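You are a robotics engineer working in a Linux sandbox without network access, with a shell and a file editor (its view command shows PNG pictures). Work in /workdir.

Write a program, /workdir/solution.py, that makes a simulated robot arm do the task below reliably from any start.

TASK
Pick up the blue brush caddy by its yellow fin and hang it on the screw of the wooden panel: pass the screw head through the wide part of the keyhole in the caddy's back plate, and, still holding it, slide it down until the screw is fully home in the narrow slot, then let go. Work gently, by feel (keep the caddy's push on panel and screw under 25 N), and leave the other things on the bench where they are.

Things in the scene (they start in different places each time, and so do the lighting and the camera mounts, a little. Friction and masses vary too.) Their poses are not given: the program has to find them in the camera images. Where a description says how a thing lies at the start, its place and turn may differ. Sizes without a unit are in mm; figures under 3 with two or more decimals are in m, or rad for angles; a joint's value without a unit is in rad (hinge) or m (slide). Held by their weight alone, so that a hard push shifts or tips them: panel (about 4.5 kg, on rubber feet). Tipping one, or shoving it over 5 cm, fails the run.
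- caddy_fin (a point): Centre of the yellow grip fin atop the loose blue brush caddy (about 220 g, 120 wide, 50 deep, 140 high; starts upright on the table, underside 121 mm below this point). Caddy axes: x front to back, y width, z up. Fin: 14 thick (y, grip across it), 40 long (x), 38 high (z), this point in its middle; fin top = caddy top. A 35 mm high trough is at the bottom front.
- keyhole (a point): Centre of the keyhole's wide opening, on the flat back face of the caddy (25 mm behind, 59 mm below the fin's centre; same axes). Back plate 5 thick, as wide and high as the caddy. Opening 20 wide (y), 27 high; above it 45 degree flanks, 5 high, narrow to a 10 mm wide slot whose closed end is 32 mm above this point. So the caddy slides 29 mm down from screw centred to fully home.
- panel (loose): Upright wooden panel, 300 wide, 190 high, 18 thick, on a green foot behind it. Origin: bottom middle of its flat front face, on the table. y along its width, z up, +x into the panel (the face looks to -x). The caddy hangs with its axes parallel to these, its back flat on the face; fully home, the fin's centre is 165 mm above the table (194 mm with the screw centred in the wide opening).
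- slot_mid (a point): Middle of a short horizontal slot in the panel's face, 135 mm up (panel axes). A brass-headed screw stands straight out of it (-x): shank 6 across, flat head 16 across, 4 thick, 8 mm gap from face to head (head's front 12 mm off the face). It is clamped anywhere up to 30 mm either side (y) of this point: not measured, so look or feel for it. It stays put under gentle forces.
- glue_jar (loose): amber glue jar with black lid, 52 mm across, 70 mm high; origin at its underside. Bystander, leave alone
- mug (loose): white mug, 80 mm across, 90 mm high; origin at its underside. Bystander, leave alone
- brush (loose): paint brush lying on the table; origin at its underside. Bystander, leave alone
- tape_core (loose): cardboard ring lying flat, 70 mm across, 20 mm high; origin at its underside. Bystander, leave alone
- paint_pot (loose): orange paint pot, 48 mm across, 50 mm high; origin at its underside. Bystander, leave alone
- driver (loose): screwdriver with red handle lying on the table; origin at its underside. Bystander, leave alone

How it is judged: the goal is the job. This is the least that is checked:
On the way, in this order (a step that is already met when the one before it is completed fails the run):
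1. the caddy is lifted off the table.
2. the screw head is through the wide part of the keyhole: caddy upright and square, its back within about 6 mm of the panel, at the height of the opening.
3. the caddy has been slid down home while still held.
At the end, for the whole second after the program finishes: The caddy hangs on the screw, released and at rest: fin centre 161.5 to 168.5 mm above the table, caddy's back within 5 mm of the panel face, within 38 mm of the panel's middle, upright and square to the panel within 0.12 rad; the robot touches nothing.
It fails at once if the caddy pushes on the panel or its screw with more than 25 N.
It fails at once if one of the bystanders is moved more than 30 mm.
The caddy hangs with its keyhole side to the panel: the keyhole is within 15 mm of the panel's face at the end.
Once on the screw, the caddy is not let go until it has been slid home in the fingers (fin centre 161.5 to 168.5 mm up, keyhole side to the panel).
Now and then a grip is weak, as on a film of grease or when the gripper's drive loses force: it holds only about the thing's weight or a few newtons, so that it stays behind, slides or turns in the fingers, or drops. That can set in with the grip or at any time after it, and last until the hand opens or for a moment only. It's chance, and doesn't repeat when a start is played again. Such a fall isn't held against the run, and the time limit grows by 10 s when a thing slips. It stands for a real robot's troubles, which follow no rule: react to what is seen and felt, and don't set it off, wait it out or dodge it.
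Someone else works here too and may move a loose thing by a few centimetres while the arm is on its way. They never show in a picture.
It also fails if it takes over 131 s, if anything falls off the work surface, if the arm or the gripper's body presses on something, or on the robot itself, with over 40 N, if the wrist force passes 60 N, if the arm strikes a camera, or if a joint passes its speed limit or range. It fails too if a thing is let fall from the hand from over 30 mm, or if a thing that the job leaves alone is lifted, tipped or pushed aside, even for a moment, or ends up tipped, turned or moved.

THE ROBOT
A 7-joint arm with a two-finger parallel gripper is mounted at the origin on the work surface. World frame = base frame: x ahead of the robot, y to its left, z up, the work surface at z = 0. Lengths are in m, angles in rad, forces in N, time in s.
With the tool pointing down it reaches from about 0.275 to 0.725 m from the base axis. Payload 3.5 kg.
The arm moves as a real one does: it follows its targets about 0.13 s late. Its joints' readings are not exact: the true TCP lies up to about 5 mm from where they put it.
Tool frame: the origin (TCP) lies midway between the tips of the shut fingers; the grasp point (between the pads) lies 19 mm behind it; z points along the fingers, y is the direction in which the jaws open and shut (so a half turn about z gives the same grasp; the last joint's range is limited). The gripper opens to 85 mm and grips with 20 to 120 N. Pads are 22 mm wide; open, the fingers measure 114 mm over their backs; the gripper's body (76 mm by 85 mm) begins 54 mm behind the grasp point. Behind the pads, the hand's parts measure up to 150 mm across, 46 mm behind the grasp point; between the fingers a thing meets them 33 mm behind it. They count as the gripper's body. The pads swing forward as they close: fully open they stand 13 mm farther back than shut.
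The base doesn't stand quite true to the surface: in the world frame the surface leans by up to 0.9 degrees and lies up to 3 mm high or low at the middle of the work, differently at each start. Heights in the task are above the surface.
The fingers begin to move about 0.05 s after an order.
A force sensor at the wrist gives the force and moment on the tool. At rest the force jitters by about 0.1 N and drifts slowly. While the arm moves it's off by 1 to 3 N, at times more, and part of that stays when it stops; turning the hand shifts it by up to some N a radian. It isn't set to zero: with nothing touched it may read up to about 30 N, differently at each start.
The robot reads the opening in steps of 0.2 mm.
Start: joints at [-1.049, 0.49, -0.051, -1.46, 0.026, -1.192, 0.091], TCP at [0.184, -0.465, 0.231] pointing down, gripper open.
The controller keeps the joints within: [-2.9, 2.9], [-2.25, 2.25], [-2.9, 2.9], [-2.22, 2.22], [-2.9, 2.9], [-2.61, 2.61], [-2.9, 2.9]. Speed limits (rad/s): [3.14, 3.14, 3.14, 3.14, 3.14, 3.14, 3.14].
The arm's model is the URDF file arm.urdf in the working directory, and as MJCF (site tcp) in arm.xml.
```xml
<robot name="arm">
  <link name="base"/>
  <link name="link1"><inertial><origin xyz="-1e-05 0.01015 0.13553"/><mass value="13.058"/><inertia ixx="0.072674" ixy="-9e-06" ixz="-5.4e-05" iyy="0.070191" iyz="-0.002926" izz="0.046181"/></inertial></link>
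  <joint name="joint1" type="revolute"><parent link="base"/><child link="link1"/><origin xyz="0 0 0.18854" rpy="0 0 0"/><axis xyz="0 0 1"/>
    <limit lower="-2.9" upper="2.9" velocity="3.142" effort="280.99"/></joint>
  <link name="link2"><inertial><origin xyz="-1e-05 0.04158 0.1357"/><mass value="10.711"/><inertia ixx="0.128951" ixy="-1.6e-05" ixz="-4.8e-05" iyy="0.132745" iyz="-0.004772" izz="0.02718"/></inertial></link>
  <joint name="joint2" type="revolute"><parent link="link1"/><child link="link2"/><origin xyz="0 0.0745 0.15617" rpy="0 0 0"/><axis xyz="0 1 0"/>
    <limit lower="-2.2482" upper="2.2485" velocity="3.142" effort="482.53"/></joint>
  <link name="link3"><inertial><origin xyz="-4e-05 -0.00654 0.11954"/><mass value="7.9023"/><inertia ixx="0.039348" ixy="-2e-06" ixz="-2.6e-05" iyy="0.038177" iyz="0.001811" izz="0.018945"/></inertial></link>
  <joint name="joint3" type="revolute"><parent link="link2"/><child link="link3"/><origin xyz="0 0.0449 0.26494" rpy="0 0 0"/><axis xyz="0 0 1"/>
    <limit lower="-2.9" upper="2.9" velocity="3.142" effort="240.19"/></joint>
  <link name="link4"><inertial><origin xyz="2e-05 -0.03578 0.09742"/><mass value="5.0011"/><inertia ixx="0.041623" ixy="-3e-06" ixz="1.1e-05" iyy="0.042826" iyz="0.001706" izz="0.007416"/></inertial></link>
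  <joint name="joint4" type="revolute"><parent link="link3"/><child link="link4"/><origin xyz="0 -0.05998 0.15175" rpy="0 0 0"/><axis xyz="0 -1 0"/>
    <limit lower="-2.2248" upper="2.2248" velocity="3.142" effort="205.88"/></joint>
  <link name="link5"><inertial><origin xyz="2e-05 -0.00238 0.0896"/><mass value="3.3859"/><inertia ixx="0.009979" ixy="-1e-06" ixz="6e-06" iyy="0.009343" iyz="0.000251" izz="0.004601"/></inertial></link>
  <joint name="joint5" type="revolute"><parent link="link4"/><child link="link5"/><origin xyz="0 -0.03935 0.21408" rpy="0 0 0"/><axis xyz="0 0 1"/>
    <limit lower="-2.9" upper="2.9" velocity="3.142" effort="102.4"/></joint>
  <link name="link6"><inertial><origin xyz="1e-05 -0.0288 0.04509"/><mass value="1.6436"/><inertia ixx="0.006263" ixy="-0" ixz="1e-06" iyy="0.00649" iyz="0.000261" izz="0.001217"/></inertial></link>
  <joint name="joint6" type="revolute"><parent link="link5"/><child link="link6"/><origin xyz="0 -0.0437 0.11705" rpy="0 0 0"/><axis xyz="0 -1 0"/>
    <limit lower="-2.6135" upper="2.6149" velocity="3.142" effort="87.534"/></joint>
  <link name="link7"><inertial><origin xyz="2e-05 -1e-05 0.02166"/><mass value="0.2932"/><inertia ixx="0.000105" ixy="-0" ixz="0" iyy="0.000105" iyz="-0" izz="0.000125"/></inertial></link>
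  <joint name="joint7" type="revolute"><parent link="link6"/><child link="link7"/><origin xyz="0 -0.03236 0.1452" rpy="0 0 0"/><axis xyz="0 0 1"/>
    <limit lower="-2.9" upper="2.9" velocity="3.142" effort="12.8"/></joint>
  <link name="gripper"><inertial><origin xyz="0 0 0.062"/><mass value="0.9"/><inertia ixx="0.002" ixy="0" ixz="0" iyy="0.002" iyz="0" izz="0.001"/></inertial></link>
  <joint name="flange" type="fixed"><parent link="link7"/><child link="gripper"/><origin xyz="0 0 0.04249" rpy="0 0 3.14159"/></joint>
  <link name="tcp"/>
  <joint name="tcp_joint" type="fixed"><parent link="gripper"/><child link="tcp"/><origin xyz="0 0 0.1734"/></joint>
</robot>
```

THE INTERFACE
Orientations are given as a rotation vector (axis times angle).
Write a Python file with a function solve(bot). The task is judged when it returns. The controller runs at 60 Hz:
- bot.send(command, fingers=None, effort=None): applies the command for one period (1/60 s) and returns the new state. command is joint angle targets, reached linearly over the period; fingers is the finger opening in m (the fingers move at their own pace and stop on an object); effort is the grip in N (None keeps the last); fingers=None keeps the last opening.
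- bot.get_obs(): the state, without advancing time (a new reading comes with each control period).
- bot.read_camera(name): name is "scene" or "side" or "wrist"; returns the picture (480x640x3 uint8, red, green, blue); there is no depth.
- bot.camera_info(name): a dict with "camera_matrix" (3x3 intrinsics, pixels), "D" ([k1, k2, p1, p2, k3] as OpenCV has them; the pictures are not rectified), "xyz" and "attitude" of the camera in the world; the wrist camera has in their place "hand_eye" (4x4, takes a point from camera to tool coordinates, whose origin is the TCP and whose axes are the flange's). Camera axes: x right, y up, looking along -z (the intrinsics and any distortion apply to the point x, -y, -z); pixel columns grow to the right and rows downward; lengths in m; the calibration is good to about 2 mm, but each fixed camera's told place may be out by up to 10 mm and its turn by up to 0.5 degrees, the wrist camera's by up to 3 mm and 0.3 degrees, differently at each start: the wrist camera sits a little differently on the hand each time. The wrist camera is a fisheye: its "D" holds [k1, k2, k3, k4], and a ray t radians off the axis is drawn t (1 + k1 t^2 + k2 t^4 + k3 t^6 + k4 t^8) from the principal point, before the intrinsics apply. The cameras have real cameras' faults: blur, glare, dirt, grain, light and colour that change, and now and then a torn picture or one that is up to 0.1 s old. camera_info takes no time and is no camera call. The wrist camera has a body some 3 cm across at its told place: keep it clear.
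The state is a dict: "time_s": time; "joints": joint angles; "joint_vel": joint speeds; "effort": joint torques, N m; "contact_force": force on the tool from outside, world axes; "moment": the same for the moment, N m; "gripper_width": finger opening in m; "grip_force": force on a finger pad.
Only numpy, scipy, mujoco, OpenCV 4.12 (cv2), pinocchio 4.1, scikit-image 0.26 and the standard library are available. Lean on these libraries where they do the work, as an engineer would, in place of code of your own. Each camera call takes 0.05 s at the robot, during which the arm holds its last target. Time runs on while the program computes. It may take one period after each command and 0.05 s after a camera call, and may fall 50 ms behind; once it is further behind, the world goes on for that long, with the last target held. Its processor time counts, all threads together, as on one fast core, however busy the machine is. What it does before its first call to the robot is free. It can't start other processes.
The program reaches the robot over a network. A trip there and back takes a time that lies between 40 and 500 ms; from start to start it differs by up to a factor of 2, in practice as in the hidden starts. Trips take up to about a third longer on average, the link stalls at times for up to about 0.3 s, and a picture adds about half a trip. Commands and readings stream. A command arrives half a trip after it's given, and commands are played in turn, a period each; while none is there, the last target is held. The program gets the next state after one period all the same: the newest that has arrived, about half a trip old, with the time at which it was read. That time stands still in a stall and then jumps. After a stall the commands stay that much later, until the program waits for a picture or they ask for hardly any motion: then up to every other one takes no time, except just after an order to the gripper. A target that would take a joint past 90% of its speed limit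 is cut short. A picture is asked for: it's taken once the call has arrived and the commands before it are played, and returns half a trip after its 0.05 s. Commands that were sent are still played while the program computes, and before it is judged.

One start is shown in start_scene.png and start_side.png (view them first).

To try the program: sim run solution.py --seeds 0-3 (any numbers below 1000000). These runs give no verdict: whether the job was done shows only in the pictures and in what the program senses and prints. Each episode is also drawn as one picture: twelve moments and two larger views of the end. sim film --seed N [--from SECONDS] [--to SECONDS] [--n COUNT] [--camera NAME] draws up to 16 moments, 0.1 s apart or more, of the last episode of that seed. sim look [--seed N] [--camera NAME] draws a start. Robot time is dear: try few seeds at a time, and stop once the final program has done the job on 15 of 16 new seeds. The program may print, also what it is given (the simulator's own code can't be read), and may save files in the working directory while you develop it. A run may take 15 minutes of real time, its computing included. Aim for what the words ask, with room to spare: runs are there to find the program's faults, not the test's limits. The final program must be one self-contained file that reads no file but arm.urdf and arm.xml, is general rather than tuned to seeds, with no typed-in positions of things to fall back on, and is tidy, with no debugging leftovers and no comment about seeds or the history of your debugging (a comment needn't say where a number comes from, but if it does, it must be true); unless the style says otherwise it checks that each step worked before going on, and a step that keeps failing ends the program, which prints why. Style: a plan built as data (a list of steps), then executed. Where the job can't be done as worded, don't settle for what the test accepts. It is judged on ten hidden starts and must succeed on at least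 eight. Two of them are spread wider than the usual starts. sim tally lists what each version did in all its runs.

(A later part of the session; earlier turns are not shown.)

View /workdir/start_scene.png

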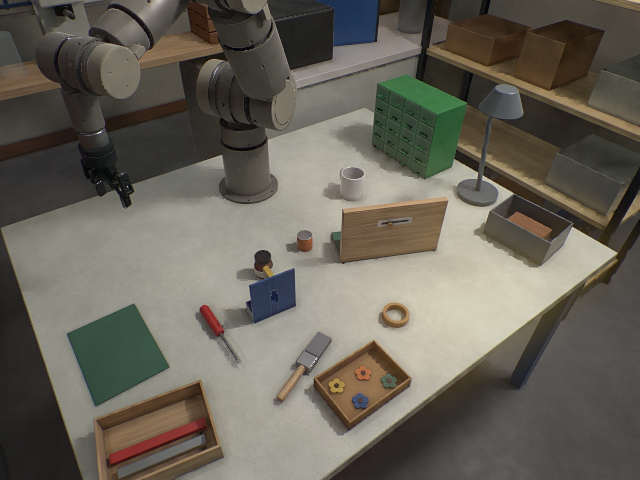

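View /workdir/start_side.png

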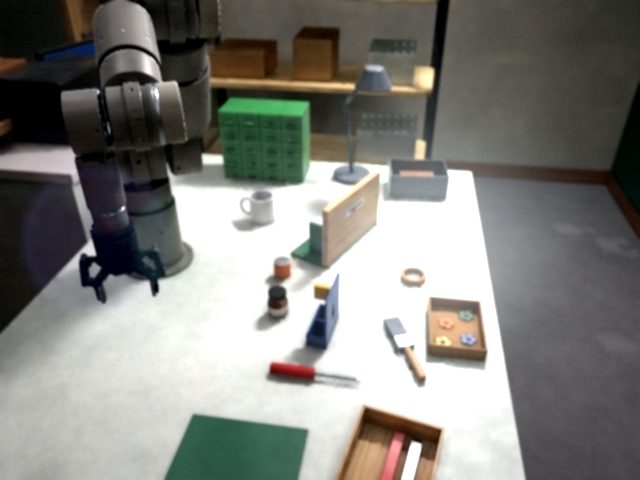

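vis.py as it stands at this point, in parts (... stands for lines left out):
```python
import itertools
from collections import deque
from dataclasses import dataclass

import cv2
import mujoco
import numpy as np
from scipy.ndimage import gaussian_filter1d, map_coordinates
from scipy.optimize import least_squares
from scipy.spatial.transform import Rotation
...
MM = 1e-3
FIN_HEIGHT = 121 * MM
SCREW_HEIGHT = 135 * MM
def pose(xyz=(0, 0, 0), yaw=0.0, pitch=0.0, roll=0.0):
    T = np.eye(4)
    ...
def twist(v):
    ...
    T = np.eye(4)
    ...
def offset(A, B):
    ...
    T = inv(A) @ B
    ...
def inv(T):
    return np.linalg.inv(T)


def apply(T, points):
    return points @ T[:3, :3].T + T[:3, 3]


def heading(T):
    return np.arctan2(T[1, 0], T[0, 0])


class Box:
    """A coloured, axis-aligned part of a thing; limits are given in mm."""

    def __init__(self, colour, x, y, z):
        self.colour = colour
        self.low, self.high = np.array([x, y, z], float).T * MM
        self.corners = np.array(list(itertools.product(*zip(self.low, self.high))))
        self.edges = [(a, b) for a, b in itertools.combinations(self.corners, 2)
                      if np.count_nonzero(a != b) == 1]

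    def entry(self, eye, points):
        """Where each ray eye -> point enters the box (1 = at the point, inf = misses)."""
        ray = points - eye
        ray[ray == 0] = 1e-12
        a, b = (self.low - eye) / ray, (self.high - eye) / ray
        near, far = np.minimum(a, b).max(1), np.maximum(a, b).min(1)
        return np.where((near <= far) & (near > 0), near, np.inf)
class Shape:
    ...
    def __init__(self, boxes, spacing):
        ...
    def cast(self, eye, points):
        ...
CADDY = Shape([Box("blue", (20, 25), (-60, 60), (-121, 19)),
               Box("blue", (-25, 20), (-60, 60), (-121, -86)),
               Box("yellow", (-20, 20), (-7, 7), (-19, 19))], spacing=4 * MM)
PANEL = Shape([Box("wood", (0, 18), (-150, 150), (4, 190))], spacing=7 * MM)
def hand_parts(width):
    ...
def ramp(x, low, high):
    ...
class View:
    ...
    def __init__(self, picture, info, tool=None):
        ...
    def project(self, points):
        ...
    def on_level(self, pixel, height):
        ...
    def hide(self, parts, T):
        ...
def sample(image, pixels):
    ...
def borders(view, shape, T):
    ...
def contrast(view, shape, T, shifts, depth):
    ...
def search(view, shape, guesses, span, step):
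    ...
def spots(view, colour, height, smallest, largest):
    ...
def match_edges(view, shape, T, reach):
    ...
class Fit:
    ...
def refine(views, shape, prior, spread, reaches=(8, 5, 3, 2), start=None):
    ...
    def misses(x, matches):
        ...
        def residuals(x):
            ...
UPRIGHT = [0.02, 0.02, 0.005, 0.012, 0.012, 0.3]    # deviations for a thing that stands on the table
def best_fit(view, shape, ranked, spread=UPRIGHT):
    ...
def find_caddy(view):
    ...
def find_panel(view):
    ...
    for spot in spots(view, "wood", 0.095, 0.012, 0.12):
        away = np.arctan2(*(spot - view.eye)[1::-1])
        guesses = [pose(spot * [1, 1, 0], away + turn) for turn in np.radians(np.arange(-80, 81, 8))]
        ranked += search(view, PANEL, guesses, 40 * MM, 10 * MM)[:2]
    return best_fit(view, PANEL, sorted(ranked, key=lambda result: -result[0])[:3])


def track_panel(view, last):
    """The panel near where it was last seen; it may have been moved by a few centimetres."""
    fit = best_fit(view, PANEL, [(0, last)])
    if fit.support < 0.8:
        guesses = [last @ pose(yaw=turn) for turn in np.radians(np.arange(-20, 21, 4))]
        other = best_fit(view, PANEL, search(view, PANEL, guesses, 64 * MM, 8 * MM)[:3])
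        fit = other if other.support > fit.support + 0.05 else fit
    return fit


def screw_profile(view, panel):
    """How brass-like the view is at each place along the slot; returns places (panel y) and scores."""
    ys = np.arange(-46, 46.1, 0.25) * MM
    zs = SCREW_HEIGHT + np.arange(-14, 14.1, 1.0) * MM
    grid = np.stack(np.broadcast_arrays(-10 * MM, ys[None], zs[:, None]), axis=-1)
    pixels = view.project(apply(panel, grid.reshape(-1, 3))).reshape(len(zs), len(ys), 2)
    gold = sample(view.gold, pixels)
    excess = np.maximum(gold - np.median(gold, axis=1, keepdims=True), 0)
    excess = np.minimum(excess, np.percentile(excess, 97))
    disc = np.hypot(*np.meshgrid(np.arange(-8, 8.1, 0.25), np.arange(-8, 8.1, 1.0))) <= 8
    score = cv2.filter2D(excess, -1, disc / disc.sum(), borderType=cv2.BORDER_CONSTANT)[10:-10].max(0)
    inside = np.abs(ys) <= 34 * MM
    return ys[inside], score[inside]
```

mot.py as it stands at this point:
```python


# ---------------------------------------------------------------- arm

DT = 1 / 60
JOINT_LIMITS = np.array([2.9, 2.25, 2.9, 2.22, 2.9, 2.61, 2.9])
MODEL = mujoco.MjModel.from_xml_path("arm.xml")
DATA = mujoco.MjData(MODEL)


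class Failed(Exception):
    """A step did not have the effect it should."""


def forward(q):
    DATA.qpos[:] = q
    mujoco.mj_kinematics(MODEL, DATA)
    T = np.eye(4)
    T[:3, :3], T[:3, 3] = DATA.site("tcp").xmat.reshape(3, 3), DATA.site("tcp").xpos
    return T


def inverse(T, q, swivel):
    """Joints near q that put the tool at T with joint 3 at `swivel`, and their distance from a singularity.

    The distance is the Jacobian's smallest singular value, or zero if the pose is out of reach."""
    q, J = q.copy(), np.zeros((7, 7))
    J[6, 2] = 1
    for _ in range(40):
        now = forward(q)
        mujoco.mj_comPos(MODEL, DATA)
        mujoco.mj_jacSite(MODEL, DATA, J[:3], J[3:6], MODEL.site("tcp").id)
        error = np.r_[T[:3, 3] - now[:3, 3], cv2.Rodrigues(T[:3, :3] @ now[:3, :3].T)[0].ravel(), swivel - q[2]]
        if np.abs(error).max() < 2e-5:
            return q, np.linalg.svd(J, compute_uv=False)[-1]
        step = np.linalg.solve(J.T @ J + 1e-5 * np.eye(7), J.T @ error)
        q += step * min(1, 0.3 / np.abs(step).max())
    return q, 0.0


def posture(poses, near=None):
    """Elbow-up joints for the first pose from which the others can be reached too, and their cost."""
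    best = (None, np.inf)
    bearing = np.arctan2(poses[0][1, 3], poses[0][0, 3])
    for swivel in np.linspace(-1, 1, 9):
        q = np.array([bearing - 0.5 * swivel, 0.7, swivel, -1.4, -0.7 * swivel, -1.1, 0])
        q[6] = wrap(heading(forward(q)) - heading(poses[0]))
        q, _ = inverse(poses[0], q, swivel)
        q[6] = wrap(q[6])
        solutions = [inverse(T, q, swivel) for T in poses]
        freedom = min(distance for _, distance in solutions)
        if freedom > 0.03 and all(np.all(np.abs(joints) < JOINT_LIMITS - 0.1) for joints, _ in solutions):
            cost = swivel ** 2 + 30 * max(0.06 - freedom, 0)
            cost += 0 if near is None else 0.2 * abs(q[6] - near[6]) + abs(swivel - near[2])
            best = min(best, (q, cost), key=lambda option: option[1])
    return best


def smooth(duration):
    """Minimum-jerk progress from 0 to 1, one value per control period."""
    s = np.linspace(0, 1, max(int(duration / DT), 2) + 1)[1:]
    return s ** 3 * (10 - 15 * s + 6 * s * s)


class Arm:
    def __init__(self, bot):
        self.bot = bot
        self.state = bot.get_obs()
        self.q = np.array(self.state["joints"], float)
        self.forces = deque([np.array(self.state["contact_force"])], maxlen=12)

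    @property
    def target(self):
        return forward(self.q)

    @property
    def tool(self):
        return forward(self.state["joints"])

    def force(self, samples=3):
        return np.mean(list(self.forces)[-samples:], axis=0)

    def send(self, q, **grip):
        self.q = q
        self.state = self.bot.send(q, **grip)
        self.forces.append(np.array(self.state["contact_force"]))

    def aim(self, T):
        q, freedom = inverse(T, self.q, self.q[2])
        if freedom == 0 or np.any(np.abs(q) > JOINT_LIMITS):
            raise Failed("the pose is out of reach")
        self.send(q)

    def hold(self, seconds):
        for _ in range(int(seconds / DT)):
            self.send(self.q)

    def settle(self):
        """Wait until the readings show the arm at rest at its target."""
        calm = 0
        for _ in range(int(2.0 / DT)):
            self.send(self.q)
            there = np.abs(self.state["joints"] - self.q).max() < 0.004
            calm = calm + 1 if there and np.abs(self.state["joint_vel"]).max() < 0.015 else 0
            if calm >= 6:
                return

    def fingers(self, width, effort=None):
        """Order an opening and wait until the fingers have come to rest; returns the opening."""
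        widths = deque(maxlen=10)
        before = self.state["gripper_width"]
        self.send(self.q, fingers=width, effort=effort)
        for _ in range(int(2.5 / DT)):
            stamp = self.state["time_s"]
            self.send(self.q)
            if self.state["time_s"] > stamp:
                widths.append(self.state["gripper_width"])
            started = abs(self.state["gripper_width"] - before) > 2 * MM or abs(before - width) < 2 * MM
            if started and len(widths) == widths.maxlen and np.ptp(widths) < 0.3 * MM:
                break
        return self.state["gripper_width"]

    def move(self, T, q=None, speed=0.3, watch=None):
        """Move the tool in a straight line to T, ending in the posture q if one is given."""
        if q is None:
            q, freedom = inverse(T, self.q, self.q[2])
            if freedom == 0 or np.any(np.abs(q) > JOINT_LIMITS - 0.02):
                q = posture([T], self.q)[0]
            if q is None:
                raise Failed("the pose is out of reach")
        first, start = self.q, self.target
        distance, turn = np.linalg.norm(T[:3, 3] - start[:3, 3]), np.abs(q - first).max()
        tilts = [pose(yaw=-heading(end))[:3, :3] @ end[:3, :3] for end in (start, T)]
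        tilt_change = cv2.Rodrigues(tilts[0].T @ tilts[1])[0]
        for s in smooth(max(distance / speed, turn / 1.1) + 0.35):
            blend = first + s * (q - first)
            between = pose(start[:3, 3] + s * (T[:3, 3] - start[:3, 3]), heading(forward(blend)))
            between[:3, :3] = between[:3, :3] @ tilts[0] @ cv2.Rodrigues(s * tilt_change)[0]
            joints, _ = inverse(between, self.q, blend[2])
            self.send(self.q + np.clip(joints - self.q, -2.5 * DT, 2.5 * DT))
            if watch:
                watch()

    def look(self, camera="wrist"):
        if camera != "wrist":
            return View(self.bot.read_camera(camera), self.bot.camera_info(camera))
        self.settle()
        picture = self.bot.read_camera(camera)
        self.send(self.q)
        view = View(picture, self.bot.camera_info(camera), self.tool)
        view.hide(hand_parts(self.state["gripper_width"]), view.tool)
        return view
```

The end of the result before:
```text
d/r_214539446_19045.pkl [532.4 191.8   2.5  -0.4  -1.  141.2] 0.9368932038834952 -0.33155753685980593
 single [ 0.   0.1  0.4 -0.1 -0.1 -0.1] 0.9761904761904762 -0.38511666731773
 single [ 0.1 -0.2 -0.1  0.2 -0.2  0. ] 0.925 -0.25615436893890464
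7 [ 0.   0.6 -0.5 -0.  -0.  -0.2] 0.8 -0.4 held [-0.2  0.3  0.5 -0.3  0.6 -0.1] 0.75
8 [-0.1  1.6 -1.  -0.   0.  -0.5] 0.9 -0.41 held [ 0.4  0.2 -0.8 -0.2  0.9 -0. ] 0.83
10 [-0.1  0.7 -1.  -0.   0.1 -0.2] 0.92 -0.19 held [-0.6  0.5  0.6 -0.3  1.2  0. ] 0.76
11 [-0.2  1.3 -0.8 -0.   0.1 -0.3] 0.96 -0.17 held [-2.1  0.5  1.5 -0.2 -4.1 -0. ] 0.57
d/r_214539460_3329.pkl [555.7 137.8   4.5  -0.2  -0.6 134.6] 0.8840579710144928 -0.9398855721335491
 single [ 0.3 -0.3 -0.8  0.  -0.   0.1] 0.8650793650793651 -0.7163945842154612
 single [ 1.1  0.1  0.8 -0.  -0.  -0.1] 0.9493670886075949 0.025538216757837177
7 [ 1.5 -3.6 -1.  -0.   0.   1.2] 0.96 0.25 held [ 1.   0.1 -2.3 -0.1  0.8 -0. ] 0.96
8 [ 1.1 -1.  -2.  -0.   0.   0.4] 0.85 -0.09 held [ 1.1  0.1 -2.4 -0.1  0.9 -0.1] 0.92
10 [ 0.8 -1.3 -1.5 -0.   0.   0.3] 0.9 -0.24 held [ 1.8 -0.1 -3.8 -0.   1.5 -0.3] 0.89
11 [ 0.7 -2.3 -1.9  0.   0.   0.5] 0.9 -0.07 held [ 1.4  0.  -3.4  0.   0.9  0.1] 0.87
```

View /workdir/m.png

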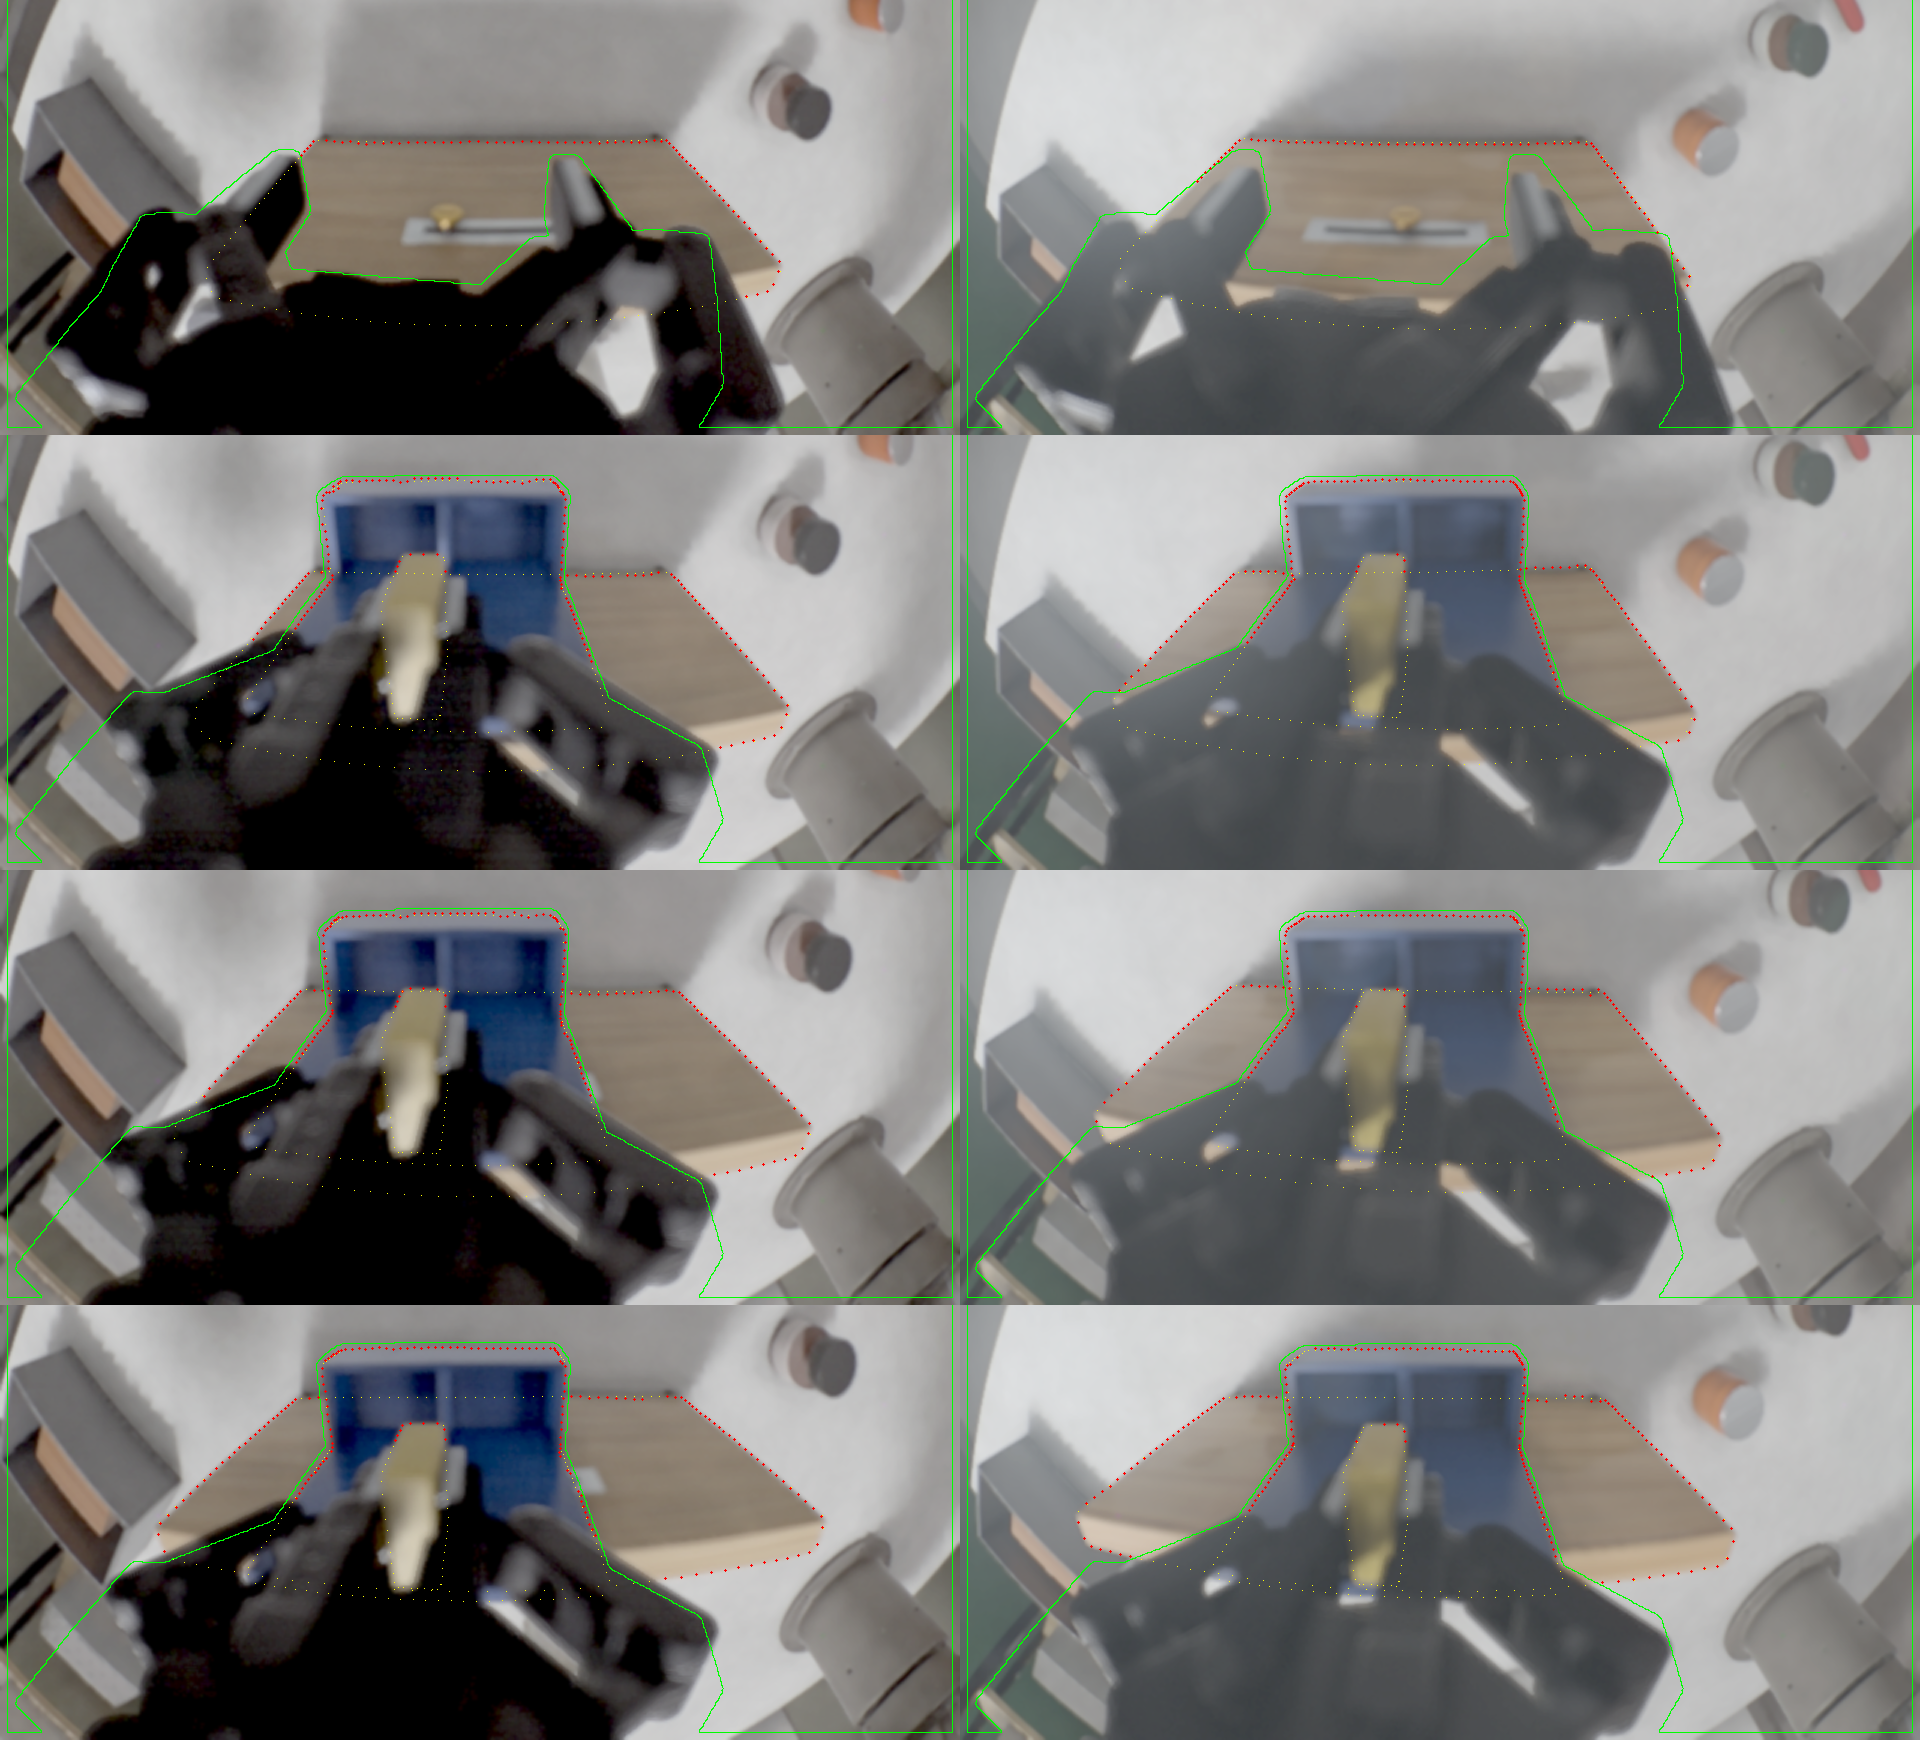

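```bash
cd /workdir; python - <<'E'
s=open('vis.py').read()
s=s.replace('''def heading(T):
    return np.arctan2(T[1, 0], T[0, 0])
''','''def heading(T):
    return np.arctan2(T[1, 0], T[0, 0])


def level(T):
    return pose(T[:3, 3], heading(T))


def wrap(angle):
    return (angle + np.pi) % (2 * np.pi) - np.pi


def differs(A, B, distance, angle):
    change = offset(A, B)
    return np.linalg.norm(change[:3]) > distance or np.linalg.norm(change[3:]) > angle
''')
a=s.index('def track_panel'); b=s.index('def screw_profile')
s=s[:a]+'''def track(view, shape, last):
    """An upright thing near where it was last seen; it may have been moved by a few centimetres."""
    fit = best_fit(view, shape, [(0, last)])
    if fit.support < 0.8:
        guesses = [last @ pose(yaw=turn) for turn in np.radians(np.arange(-24, 25, 4))]
        other = best_fit(view, shape, search(view, shape, guesses, 60 * MM, 5 * MM)[:3])
        fit = other if other.support > fit.support + 0.05 else fit
    return fit


def track_held(view, last):
    """The caddy between the pads, where it can only slide and turn in their plane."""
    fit = refine([view], CADDY, last, [0.002, 0.002, 0.002, 0.004, 0.01, 0.004], (3, 2))
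    if fit.support < 0.85:
        guesses = [last @ pose((0, 0, drop * MM), pitch=pitch)
                   for drop in (10, 0, -10, -20) for pitch in (-0.18, -0.09, 0, 0.09, 0.18)]
        fits = [refine([view], CADDY, T, [0.004, 0.002, 0.006, 0.004, 0.05, 0.004], (6, 3, 2)) for T in guesses]
        other = max(fits, key=lambda fit: fit.support)
        fit = other if other.support > fit.support + 0.08 else fit
    return fit


'''+s[b:]
s=s.replace('''def screw_profile(view, panel):
    """How brass-like the view is at each place along the slot; returns places (panel y) and scores."""''','''def find_screw(view, panel):
    """Place of the brass head along the slot (panel y), and by how much it stands out from the rest."""''')
s=s.replace('''    inside = np.abs(ys) <= 34 * MM
    return ys[inside], score[inside]
''','''    score[np.abs(ys) > 35 * MM] = 0
    peak = ys[score.argmax()]
    near = np.abs(ys - peak) < 12 * MM
    place = np.average(ys[near], weights=np.maximum(score[near] - 0.75 * score.max(), 0) + 1e-12)
    return place, score.max() - score[~near].max()
''').replace("np.arange(-46, 46.1, 0.25)","np.arange(-44, 44.1, 0.25)")
open('vis.py','w').write(s)
m=open('mot.py').read()
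m=m.replace('''    def look(self''','''    def zero(self):
        """Come to rest and take the present force reading as 'nothing touched'."""
        self.settle()
        self.hold(0.2)
        self.bias = self.force(12)

    def feel(self, direction, distance, limit, lead, watch=None):
        """Advance until the force against the motion reaches `limit`; returns whether it did.

        The target never runs more than `lead` ahead of the readings, which bounds the push however
        late they are. After a touch the target is drawn back to where the touch was felt."""
        start, origin = self.target, self.tool[:3, 3]
        ordered, deadline = 0.0, self.state["time_s"] + 3 + distance / lead * 1.5
        while self.state["time_s"] < deadline:
            reached = (self.tool[:3, 3] - origin) @ direction
            push = self.force() - self.bias
            if -push @ direction > limit or np.linalg.norm(push) > limit + 6:
                self.aim(pose(direction * reached) @ start)
                return True
            if reached > distance - 0.6 * MM:
                break
            ordered = max(ordered, min(ordered + 3 * lead * DT, reached + lead, distance))
            self.aim(pose(direction * ordered) @ start)
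            if watch:
                watch()
        return False

    def shift(self, vector, speed=0.05):
        self.move(pose(vector) @ self.target, speed=speed)

    def look(self''').replace('''maxlen=12)
''','''maxlen=12)
        self.bias = self.force()
''')
open('mot.py','w').write(m)
E
cat > task.py <<'E'


# ---------------------------------------------------------------- the job

UP = np.array([0.0, 0.0, 1.0])
GRIP_FORCE = 80
OPENING = 70 * MM
CARRY_LIFT = 82 * MM            # the caddy's underside passes over the glue jar
ENTRY_HEIGHT = 194 * MM         # fin centre with the screw centred in the wide opening
HOME_HEIGHT = 165 * MM
KEYHOLE = np.array([25, 0, -59]) * MM
HIGH_LOOK, LOW_LOOK, LINE_UP = (20 * MM, 70 * MM), (40 * MM, 15 * MM), (20 * MM, 0.0)   # gap to the face, rise
AIMS = np.array([(0, 0), (2.5, 0), (-2.5, 0), (0, -5), (0, 5), (5, 0), (-5, 0)]) * MM   # tried in turn: panel y, z


class Slipped(Failed):
    """The caddy has moved in the fingers, or left them."""


def grip_pose(lean):
    """The tool in the caddy's frame, camera in front. Leaning it over the back plate lengthens the arm's reach."""
    return pose((-24 * MM * lean, 0, 0), pitch=lean) @ pose((0, 0, -19 * MM), np.pi, roll=np.pi)


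class Job:
    """What is known about the bench, and the actions that the plan is made of."""

    def __init__(self, bot):
        self.arm = Arm(bot)
        self.caddy = self.panel = self.screw = None
        self.grip = None            # tool in the caddy's frame, as planned
        self.held = None            # caddy in the tool's frame, as last seen
        self.first_held = None      # the same, just after the fingers shut
        self.hang_posture = None
        self.misses = 0

    def at_screw(self, gap, rise):
        """The caddy with its keyhole before the screw, `gap` off the face and `rise` too high."""
        return self.panel @ pose((-KEYHOLE[0] - gap, self.screw, ENTRY_HEIGHT + rise))

    def over_fin(self, height):
        return pose(UP * height) @ self.caddy @ self.grip

    def go_to_panel(self, T, speed):
        """Move to T in the posture chosen for hanging, so that the arm's errors repeat."""
        q, freedom = inverse(T, self.hang_posture, self.hang_posture[2])
        if freedom < 0.02:
            q = posture([T], self.hang_posture)[0]
        self.arm.move(T, q, speed, self.watch_grip if self.held is not None else None)

    def rise_clear(self):
        """Raise the empty hand above the top of the panel."""
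        height = self.arm.target[2, 3]
        if height < 0.235:
            self.arm.shift(UP * (0.245 - height), speed=0.15)

    def seen(self, what, find, cameras=("wrist", "wrist"), enough=0.55):
        """The first good fit of a thing in pictures from the given cameras, and that picture."""
        for camera in cameras:
            view = self.arm.look(camera)
            fit = find(view)
            DEBUG(self, what, fit)
            if fit.support > enough:
                return fit.pose, view
        raise Failed(f"the {what} cannot be made out")

    def watch_grip(self):
        if self.arm.state["gripper_width"] < 8 * MM:
            raise Slipped("the fingers are empty")

    def see_held(self):
        """Update the caddy's place in the hand; returns the picture, with the caddy marked as hiding the rest."""
        self.arm.settle()
        self.watch_grip()
        try:
            caddy, view = self.seen("held caddy", lambda view: track_held(view, view.tool @ self.held), enough=0.5)
        except Failed as failure:
            raise Slipped(failure) from failure
        self.held = inv(view.tool) @ caddy
        view.hide(CADDY.parts, caddy)
        return view

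    def check_grip(self):
        view = self.see_held()
        if differs(self.first_held, self.held, 4 * MM, 0.05):
            raise Slipped("the caddy has moved in the fingers")
        return view

    def hanging_error(self, caddy):
        """The keyhole's offset, in the panel's axes, from where it is when the caddy is home."""
        return apply(inv(self.panel) @ caddy, KEYHOLE) - [0, self.screw, HOME_HEIGHT + KEYHOLE[2]]

    # ---- finding things

    def survey(self):
        cameras = ("scene", "scene", "side")
        self.panel = level(self.seen("panel", find_panel, cameras)[0])
        self.caddy = level(self.seen("caddy", find_caddy, cameras, enough=0.5)[0])
        self.screw = 0.0

    def choose_grip(self):
        options = []
        for lean in (0, 0.08, 0.16, 0.24):
            self.grip = grip_pose(lean)
            stations = (HIGH_LOOK, LOW_LOOK, (0, HOME_HEIGHT - ENTRY_HEIGHT))
            q, cost = posture([self.at_screw(*station) @ self.grip for station in stations])
            cost += posture([self.over_fin(0), self.over_fin(CARRY_LIFT)])[1]
            options.append((cost + 5 * lean, self.grip, q))
            if cost < 0.4:
                break
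        cost, self.grip, self.hang_posture = min(options, key=lambda option: option[0])
        DEBUG(self, f"grip {self.grip[2,0]:.2f} {cost:.2f} {self.hang_posture}")
        if np.isinf(cost):
            raise Failed("no grip reaches both the caddy and the screw")

    def measure_screw(self):
        """Two close pictures with the empty hand, from where the caddy will be hung."""
        self.rise_clear()
        self.go_to_panel(self.at_screw(*HIGH_LOOK) @ self.grip, speed=0.3)
        self.panel, high = self.seen("panel", lambda view: track(view, PANEL, level(self.panel)))
        self.screw, _ = find_screw(high, self.panel)
        self.go_to_panel(self.at_screw(*LOW_LOOK) @ self.grip, speed=0.1)
        again, low = self.seen("panel", lambda view: track(view, PANEL, self.panel))
        if differs(self.panel, again, 8 * MM, 0.04):
            self.panel = again
            raise Failed("the panel was moved between the two pictures")
        self.panel = refine([high, low], PANEL, level(self.panel), UPRIGHT, (4, 3, 2)).pose
        places, clarity = np.array([find_screw(view, self.panel) for view in (high, low)]).T
        DEBUG(self, f"screw {places*1e3} {clarity*100}")
        if clarity.max() < 0.015 or (clarity.min() > 0.015 and np.ptp(places) > 3 * MM):
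            raise Failed("the screw cannot be made out")
        self.screw = np.average(places, weights=np.where(clarity > 0.015, clarity, 0) ** 2)

    # ---- picking up

    def find_fin(self):
        """Come down over the fin, looking again until it is seen to be between the fingers."""
        arm = self.arm
        if arm.target[2, 3] > 0.2 or differs(arm.target, self.over_fin(0.1), 0.08, 0.5):
            self.rise_clear()
        q = posture([self.over_fin(0), self.over_fin(CARRY_LIFT)], arm.q)[0]
        if q is None:
            raise Failed("the caddy is out of reach")
        height = next(h for h in (0.13, 0.11, CARRY_LIFT) if inverse(self.over_fin(h), q, q[2])[1] > 0.02)
        arm.send(arm.q, fingers=OPENING)
        arm.move(self.over_fin(height), inverse(self.over_fin(height), q, q[2])[0])
        for _ in range(4):
            aimed = self.caddy
            self.caddy = level(self.seen("caddy", lambda view: track(view, CADDY, aimed))[0])
            if height < 0.05 and not differs(aimed, self.caddy, 5 * MM, 0.04):
                return
            height = 45 * MM
            arm.move(self.over_fin(height), speed=0.12)
        raise Failed("the caddy does not stay in one place")

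    def grasp(self):
        arm = self.arm
        arm.move(self.over_fin(45 * MM))
        arm.zero()

        def watch():
            if np.linalg.norm(arm.force() - arm.bias) > 10:
                raise Failed("the open fingers met something")

        arm.move(self.over_fin(0), speed=0.04, watch=watch)
        caddy, _ = self.seen("caddy", lambda view: track(view, CADDY, self.caddy))
        if differs(self.caddy, level(caddy), 6 * MM, 0.06):
            self.caddy = level(caddy)
            raise Failed("the caddy was moved")
        width = arm.fingers(0.0, GRIP_FORCE)
        if not 10 * MM < width < 17 * MM:
            raise Failed(f"the fingers shut to {width / MM:.0f} mm, not on the fin")
        self.held = inv(self.grip)
        view = self.see_held()
        self.first_held, self.caddy = self.held, view.tool @ self.held
        self.pick_posture = arm.q
        self.misses = 0

    def lift(self):
        self.arm.move(pose(UP * 12 * MM) @ self.arm.target, speed=0.04, watch=self.watch_grip)
        self.check_grip()

    def carry(self):
        """Turn the caddy clear of the panel, then bring it before the screw."""
        arm = self.arm
        arm.move(pose(UP * (CARRY_LIFT - 12 * MM)) @ arm.target, speed=0.1, watch=self.watch_grip)
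        x, y, _ = apply(inv(self.panel), self.caddy[:3, 3])
        x = min(x, -0.11 if abs(y) < 0.25 else -0.07)
        turned = level(self.panel) @ pose((x, y, 0))
        turned[2, 3] = self.caddy[2, 3] + CARRY_LIFT
        turned = turned @ inv(self.held)
        arm.move(turned, posture([turned], self.hang_posture)[0], watch=self.watch_grip)
        self.check_grip()
        self.go_to_panel(self.at_screw(*LOW_LOOK) @ inv(self.held), speed=0.15)

    # ---- hanging

    def see_panel(self):
        """The panel as it shows beside the held caddy, and the picture."""
        for _ in range(2):
            view = self.check_grip()
            fit = track(view, PANEL, self.panel)
            DEBUG(self, "panel", fit)
            if fit.support > 0.55:
                return fit.pose, view
        raise Failed("the panel cannot be made out")

    def line_up(self):
        """Keep the empty hand's measurement, which is the better one, unless the panel has been moved since."""
        for _ in range(3):
            panel, _ = self.see_panel()
            if differs(self.panel, panel, 9 * MM, 0.05):
                self.measure_panel_again(panel)
            elif not differs(self.arm.target @ self.held, self.at_screw(*LINE_UP), 10 * MM, 0.05):
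                return
            self.go_to_panel(self.at_screw(*LINE_UP) @ inv(self.held), speed=0.05)
        raise Failed("the panel does not stay in one place")

    def measure_panel_again(self, roughly):
        before, views = self.panel, []
        self.panel = pose(np.r_[roughly[:2, 3], before[2, 3]], heading(roughly) - heading(before)) @ pose(-before[:3, 3]) @ before
        for gap, rise in ((25 * MM, 70 * MM), (20 * MM, 30 * MM)):
            self.go_to_panel(self.at_screw(gap, rise) @ inv(self.held), speed=0.08)
            views.append(self.see_panel()[1])
            self.panel = refine(views, PANEL, self.panel, [0.01, 0.01, 0.001, 0.002, 0.002, 0.1], (6, 3, 2)).pose
        self.misses = 0

    def pass_head(self):
        arm = self.arm
        aim = self.at_screw(*LINE_UP) @ pose(np.r_[0, AIMS[self.misses % len(AIMS)]])
        self.go_to_panel(aim @ inv(self.held), speed=0.05)
        arm.zero()
        touched = arm.feel(self.panel[:3, 0], LINE_UP[0] + 7 * MM, 3.0, 2.5 * MM, self.watch_grip)
        arm.shift(-self.panel[:3, 0] * 0.3 * MM)
        view = self.see_held()
        gap = -self.hanging_error(view.tool @ self.held)[0]
        DEBUG(self, f"pass {touched} gap {gap*1e3:.1f} F {(arm.force()-arm.bias)@self.panel[:3,:3]}")
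        if gap > 6 * MM:
            if differs(self.first_held, self.held, 4 * MM, 0.05):
                raise Slipped("the caddy turned in the fingers against the screw")
            self.misses += 1
            raise Failed(f"the caddy stopped {gap / MM:.0f} mm off the face")

    def slide_home(self):
        arm, down = self.arm, -self.panel[:3, 2]
        before = self.held
        left = self.hanging_error(arm.tool @ self.held)[2]
        stopped = (arm.feel(down, left - 6 * MM, 5.0, 1.8 * MM, self.watch_grip)
                   or arm.feel(down, 14 * MM, 4.0, 1.2 * MM, self.watch_grip))
        view = self.see_held()
        left = self.hanging_error(view.tool @ self.held)[2]
        DEBUG(self, f"slide {stopped} left {left*1e3:.1f} F {(arm.force()-arm.bias)@self.panel[:3,:3]}")
        pushed_up = offset(before, self.held)[2] > 3 * MM
        if abs(left) > 7 * MM or not (stopped or pushed_up):
            raise Failed(f"the caddy did not come to rest at home but {left / MM:.0f} mm from it")

    def let_go(self):
        arm = self.arm
        if arm.fingers(50 * MM) < 40 * MM:
            raise Failed("the fingers did not open")
        self.held = None
        arm.shift(UP * 65 * MM, speed=0.08)

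    def confirm(self):
        home = self.at_screw(0, HOME_HEIGHT - ENTRY_HEIGHT)
        caddy, _ = self.seen("caddy", lambda view: track(view, CADDY, home), enough=0.45)
        DEBUG(self, f"final {offset(home, caddy)*1e3}")
        if differs(home, caddy, 12 * MM, 0.12):
            raise Failed("the caddy does not hang on the screw")

    # ---- recovering

    def back_off(self):
        """Take the caddy off the screw, if it is on it, and away from the face."""
        arm = self.arm
        error = self.hanging_error(arm.tool @ self.held)
        if error[0] > -LINE_UP[0] + 3 * MM:
            if error[0] > -8 * MM:
                arm.feel(self.panel[:3, 2], ENTRY_HEIGHT - HOME_HEIGHT - error[2], 6.0, 1.8 * MM, self.watch_grip)
            if arm.feel(-self.panel[:3, 0], LINE_UP[0] + error[0], 6.0, 4 * MM, self.watch_grip):
                raise Failed("the caddy is caught on the screw")

    def open_hand(self):
        self.arm.fingers(OPENING)
        self.held = None
        self.arm.shift(UP * max(0.21 - self.arm.target[2, 3], 0.03), speed=0.1)

    def put_down(self):
        """Stand the caddy where it was picked up, for a fresh grip."""
        arm = self.arm
        if arm.state["gripper_width"] > 8 * MM:
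            spot = self.caddy @ inv(self.held)
            if np.linalg.norm((arm.target - spot)[:2, 3]) > 0.02 or differs(arm.target, spot, 1, 0.3):
                over = pose(UP * CARRY_LIFT) @ spot
                arm.move(over, inverse(over, self.pick_posture, self.pick_posture[2])[0], speed=0.2)
            arm.move(pose(UP * 3 * MM) @ spot, speed=0.08)
            arm.zero()
            arm.feel(-UP, 7 * MM, 3.0, 1.5 * MM)
        self.open_hand()

    def refind_caddy(self):
        self.caddy = level(self.seen("caddy", find_caddy, ("wrist", "scene", "side"), enough=0.5)[0])


@dataclass(frozen=True)
class Remedy:
    actions: tuple      # done first, in order
    resume: str         # the step with which the plan then goes on


@dataclass(frozen=True)
class Step:
    name: str
    action: object
    remedy: Remedy = None       # if it fails
    tries: int = 3


REGRIP = Remedy((Job.put_down, Job.refind_caddy), "find the fin")      # for a slip in any step

PLAN = [
    Step("survey the bench", Job.survey, Remedy((), "survey the bench")),
    Step("choose the grip", Job.choose_grip, Remedy((), "survey the bench"), tries=2),
    Step("measure the screw", Job.measure_screw, Remedy((Job.rise_clear,), "survey the bench")),
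    Step("find the fin", Job.find_fin, Remedy((Job.rise_clear, Job.refind_caddy), "find the fin")),
    Step("grasp the fin", Job.grasp, Remedy((Job.open_hand,), "find the fin"), tries=4),
    Step("lift the caddy", Job.lift, REGRIP, tries=4),
    Step("carry it to the panel", Job.carry, REGRIP),
    Step("line up the keyhole", Job.line_up, Remedy((), "line up the keyhole")),
    Step("pass the screw head through", Job.pass_head, Remedy((Job.back_off,), "line up the keyhole"), tries=7),
    Step("slide it home", Job.slide_home, Remedy((Job.back_off,), "line up the keyhole")),
    Step("let go", Job.let_go, Remedy((), "let go")),
    Step("confirm that it hangs", Job.confirm, Remedy((), "confirm that it hangs"), tries=2),
]


def solve(bot):
    job, failures, index = Job(bot), Counter(), 0
    names = [step.name for step in PLAN]
    while index < len(PLAN):
        step = PLAN[index]
        try:
            step.action(job)
            index += 1
        except Failed as failure:
            failures[step.name] += 1
            print(f"{job.arm.state['time_s']:.1f} s: could not {step.name}: {failure}")
            if failures[step.name] >= step.tries:
                print(f"Stopping: '{step.name}' failed {step.tries} times.")
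                return
            remedy = REGRIP if isinstance(failure, Slipped) else step.remedy
            try:
                for action in remedy.actions:
                    action(job)
            except Failed as obstacle:
                print(f"Stopping: no way to recover, {obstacle}.")
                return
            index = names.index(remedy.resume)
    print(f"{job.arm.state['time_s']:.1f} s: the caddy hangs on the screw.")
E
cat >> rec.py <<'E'
def DEBUG(job,what,fit=None):
    np.set_printoptions(precision=1,suppress=True,linewidth=200)
    if fit is None: print('  ',round(job.arm.state['time_s'],1),what); return
    T=fit.pose
    if what=='held caddy': T=job.grip@inv(job.arm.tool)@T
    print('  ',round(job.arm.state['time_s'],1),what,np.r_[T[:3,3]*1e3,np.degrees(Rotation.from_matrix(T[:3,:3]).as_euler('ZYX')[::-1])],round(fit.support,2),round(job.arm.state['grip_force']))
E
sed -i 's/^from collections import deque/from collections import Counter, deque/' vis.py
cat > mk.sh <<'E'
cat vis.py mot.py task.py rec.py > dev.py
cat vis.py mot.py task.py | grep -v 'DEBUG(' > solution.py
E
sh mk.sh; time sim run dev.py --seeds 1,6,7,8
```

```text
seed 1: ran (108.56 s, 6.29 s of it while the program computed)
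  peaks (forces smoothed over 0.04 s; joint_speed as a share of its limit): {'wrist_N': 10.27, 'joint_speed': 0.54}
  printed:
    d/r_214769752_12390.pkl
       0.0 panel [660.1 243.2  -1.4   0.6  -0.1 165.5] 0.88 0
       0.0 caddy [ 639.7 -120.4  119.1    0.     0.2   61.2] 0.71 0
       0.0 grip 0.24 1.20 [ 0.5  1.   0.  -0.6 -0.2 -1.4  0.7]
       6.2 panel [649.5 245.3  -0.1  -0.2  -0.3 163.6] 0.95 0
       8.2 panel [647.3 244.4  -6.4  -0.1  -0.7 163.7] 0.94 0
       8.2 screw [-16.6 -16.5] [4.4 4.8]
       12.1 caddy [ 638.1 -121.2  117.9    0.3   -1.3   60.2] 0.87 0
       14.4 caddy [ 637.8 -121.1  119.8    0.4   -1.3   60.2] 0.76 0
       17.9 caddy [ 637.3 -121.1  119.4    0.4   -1.5   60.8] 0.71 0
       19.8 held caddy [-6.1 -2.4 -0.5  0.1 -4.4  0.2] 0.86 79
       21.9 held caddy [-6.6 -3.  -2.   0.2 -4.8  0.3] 0.88 78
       26.7 held caddy [-3.3 -2.8  1.8  0.3 -1.5  0.4] 0.76 78
    26.7 s: could not carry it to the panel: the caddy has moved in the fingers
       35.0 caddy [ 641.5 -124.3  120.4    0.5   -1.5   59.8] 0.87 0
       37.6 caddy [ 641.4 -124.5  119.5    0.4   -1.1   59.8] 0.92 0
       39.8 caddy [ 641.3 -123.9  120.     0.4   -1.3   59.7] 0.74 0
       43.3 caddy [ 640.8 -123.9  119.8    0.4   -1.5   60. ] 0.71 0
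       45.3 held caddy [-0.9 -2.  -0.6 -0.1  0.4  0.2] 0.79 79
       47.5 held caddy [-1.  -2.2 -0.6 -0.2  0.5  0.3] 0.84 78
       52.3 held caddy [-3.9 -2.3  1.2 -0.  -2.6  0.1] 0.77 78
    52.3 s: could not carry it to the panel: the caddy has moved in the fingers
       60.9 caddy [ 642.9 -129.1  120.8    0.6    0.2   59.8] 0.81 0
       63.4 caddy [ 642.9 -129.   118.9    0.5   -1.3   59.6] 0.92 0
       65.8 caddy [ 642.7 -128.7  119.9    0.4   -1.3   59.5] 0.76 0
       69.2 caddy [ 642.2 -128.6  120.1    0.4   -1.4   60. ] 0.69 0
       71.2 held caddy [-5.4 -2.4 -0.6  0.1 -4.1  0.2] 0.86 79
       73.5 held caddy [-5.6 -2.8 -0.9  0.1 -4.1  0.3] 0.79 78
       78.2 held caddy [-3.  -2.8  1.1  0.3 -1.4  0.4] 0.79 78
       82.6 held caddy [-2.3 -2.6  1.5  0.2 -2.3  0.5] 0.88 78
       82.6 panel [646.5 246.4  -5.2  -0.   -0.8 164.7] 0.89 78
       84.8 held caddy [-2.7 -2.7  1.5  0.2 -2.5  0.4] 0.85 78
       84.8 panel [651.7 248.2  -1.1   0.6  -1.3 164. ] 0.72 78
       91.6 held caddy [-2.9 -2.9  1.3  0.3 -2.6  0.4] 0.79 78
       91.6 pass True gap 5.7 F [-1.4 -0.4  0.1]
       103.2 held caddy [-2.8 -2.7  1.2  0.3 -2.7  0.4] 0.79 80
       103.2 slide True left 0.7 F [-4.1  1.3  8.4]
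       106.8 caddy [683.6 251.4 165.   -0.7  -2.6 164.5] 0.73 0
       106.8 final [ -4.6   0.4   0.6  -7.2 -36.8  15.9]
    106.8 s: the caddy hangs on the screw.
seed 6: ran (52.93 s, 2.12 s of it while the program computed)
  peaks (forces smoothed over 0.04 s; joint_speed as a share of its limit): {'wrist_N': 11.77, 'joint_speed': 0.56}
  printed:
    d/r_214769893_43862.pkl
       0.0 panel [465.3 149.5  -2.2   0.2   0.5 145. ] 0.95 0
       0.0 caddy [522.  -65.9 121.1  -0.3   0.1   4. ] 0.99 0
       0.0 grip 0.00 0.25 [ 0.3  0.5  0.  -1.4  0.  -1.2  1. ]
       5.0 panel [466.6 146.2   7.4  -0.   -1.2 144.1] 0.86 0
       6.9 panel [466.2 146.8  10.4   0.   -1.1 144.1] 0.96 0
       6.9 screw [28.2 29. ] [4.1 5.9]
       10.8 caddy [524.2 -71.6 124.9   0.2   1.2   3.5] 0.94 0
       12.9 caddy [524.1 -70.6 125.5   0.1   1.1   3.4] 0.91 0
       16.1 caddy [524.3 -70.4 124.4   0.1   1.    3.4] 0.9 0
       17.7 held caddy [-0.7  0.7 -0.3 -0.1  0.5 -0. ] 0.98 78
       19.4 held caddy [-0.7  0.7  0.1 -0.2  0.5  0. ] 0.98 78
       24.0 held caddy [-0.5  0.7  0.1 -0.2  0.3 -0. ] 0.84 78
       26.7 held caddy [ 0.   0.6  0.3 -0.1  0.5  0.1] 0.79 78
       26.7 panel [467.2 147.3   8.8   0.   -1.1 144.5] 0.88 78
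       29.0 held caddy [ 0.2  0.6  0.4 -0.1  0.6  0. ] 0.74 78
       29.0 panel [467.5 146.7   8.    0.1  -1.1 144.4] 0.88 78
       37.3 held caddy [ 0.3  0.6 -0.4 -0.2  0.5  0.2] 0.64 78
       37.3 pass True gap -0.3 F [-1.6 -0.3 -0. ]
       47.9 held caddy [ 0.9  0.4 -1.3 -0.2  0.7  0.2] 0.62 80
       47.9 slide True left -5.6 F [ 0.9  1.2 11. ]
       51.2 caddy [474.5 105.5 172.5  -0.2  -3.8 144.5] 0.71 0
       51.2 final [ -1.1  -0.7  -1.5  -2.4 -47.6   8.6]
    51.2 s: the caddy hangs on the screw.
seed 7: ran (50.85 s, 0.34 s of it while the program computed)
  peaks (forces smoothed over 0.04 s; joint_speed as a share of its limit): {'wrist_N': 10.63, 'joint_speed': 0.44}
  printed:
    d/r_214769808_23773.pkl
       0.0 panel [471.4 267.9  -2.2  -0.2   0.6 140. ] 0.99 0
       0.0 caddy [ 526.  -142.2  122.3   -0.5    0.3  168.9] 0.87 0
       0.0 grip 0.00 0.00 [ 0.5  0.6  0.  -1.2 -0.  -1.3  1.2]
       5.6 panel [482.4 253.4   0.6  -0.6  -0.1 139.4] 0.89 0
       7.6 panel [482.2 252.3   0.8  -0.9  -0.2 139.2] 0.9 0
       7.6 screw [-13.6 -13.4] [4. 6.]
       11.1 caddy [ 530.2 -151.1  121.    -0.3   -0.7  169.2] 0.88 0
       13.4 caddy [ 530.5 -151.   122.1   -0.4    0.4  169.1] 0.94 0
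       16.4 caddy [ 530.3 -150.5  121.1   -0.5    0.4  169.1] 0.89 0
       18.1 held caddy [-0.7 -1.3  0.2 -0.3  0.2  0.2] 0.98 79
       19.8 held caddy [-1.  -1.1  0.5 -0.3  0.   0.2] 0.98 78
       22.9 held caddy [-0.9 -1.2  0.7 -0.3  0.1  0.2] 0.98 78
       26.8 held caddy [-0.7 -1.2  0.7 -0.2  0.2  0.3] 0.98 78
       26.8 panel [479.5 249.3   3.6  -0.6  -0.6 137.8] 0.9 78
       28.6 held caddy [-0.7 -1.2  0.7 -0.2  0.2  0.3] 0.97 78
       28.6 panel [479.8 249.8   4.4  -0.4  -0.8 138.2] 0.99 78
       34.5 held caddy [-0.7 -1.1  0.6 -0.2  0.2  0.4] 0.9 78
       34.5 pass True gap 2.3 F [-3.8 -0.6 -0.1]
       46.2 held caddy [-0.7 -1.1  0.5 -0.2 -0.1  0.4] 0.92 80
       46.2 slide True left 4.0 F [ 1.1  1.6 12.5]
       49.2 caddy [511.1 242.9 170.9  -0.7  -0.9 139.5] 0.81 0
       49.2 final [ -3.   -0.8   4.1   4.1 -15.8   6.6]
    49.2 s: the caddy hangs on the screw.
seed 8: ran (55.13 s, 1.73 s of it while the program computed)
  peaks (forces smoothed over 0.04 s; joint_speed as a share of its limit): {'wrist_N': 10.19, 'joint_speed': 0.6}; upsets: ['caddy was moved 16 mm at 13.9 s']
  printed:
    d/r_214769795_1928.pkl
       0.0 panel [547.6 234.4  -4.4   1.2   0.9 160.4] 0.86 0
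       0.0 caddy [615.3 -78.  120.   -0.4  -0.2  -9.1] 1.0 0
       0.0 grip 0.00 0.25 [ 0.4  0.8  0.  -0.9 -0.  -1.5  0.8]
       5.6 panel [525.7 248.7   1.6   0.3  -0.9 158.3] 0.89 0
       7.5 panel [525.7 249.2   3.3   0.3  -0.8 158.4] 0.95 0
       7.5 screw [22.3 22.4] [5.  6.7]
       12.9 caddy [599.6 -75.7 122.4   0.3  -0.9  -9.9] 0.93 0
       14.9 caddy [610.  -62.6 119.6   0.1   0.4  -9.8] 0.96 0
       16.5 caddy [609.3 -62.8 121.3   0.3   0.7  -9.8] 0.93 0
       19.4 caddy [609.5 -62.8 120.6   0.3   0.5  -9.9] 0.88 0
       21.1 held caddy [-0.8 -1.4  0.1  0.   0.3  0. ] 0.94 79
       22.6 held caddy [-0.9 -1.4  0.4  0.1  0.1 -0.1] 0.97 78
       27.9 held caddy [-0.8 -1.4  0.3 -0.   0.1 -0.1] 0.88 78
       31.0 held caddy [-0.3 -1.4  0.  -0.1  0.3 -0. ] 0.93 78
       31.0 panel [525.8 249.3   2.2   0.3  -0.9 158.5] 0.81 78
       32.8 held caddy [-0.1 -1.5 -0.2 -0.1  0.4 -0. ] 0.86 78
       32.8 panel [526.5 249.3   2.7   0.2  -0.8 158.5] 0.73 78
       39.8 held caddy [ 0.2 -1.5 -0.9 -0.   0.7  0. ] 0.81 78
       39.8 pass True gap -0.2 F [-1.6 -0.4  0.2]
       50.3 held caddy [ 0.4 -1.6 -1.1 -0.   0.4  0.1] 0.85 79
       50.3 slide True left -4.7 F [ 1.3  0.1 10.8]
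       53.4 caddy [544.7 217.9 166.2   0.2  -1.4 158.7] 0.66 0
       53.4 final [ -0.8  -0.   -1.7   0.7 -12.1   6.3]
    53.4 s: the caddy hangs on the screw.
seed 1 drawn, picture: /workdir/pics/film_11_1.png
seed 6 drawn, picture: /workdir/pics/film_11_6.png
seed 7 drawn, picture: /workdir/pics/film_11_7.png
seed 8 drawn, picture: /workdir/pics/film_11_8.png
4 run

real	1m57.176s
user	0m0.028s
sys	0m0.013s
```

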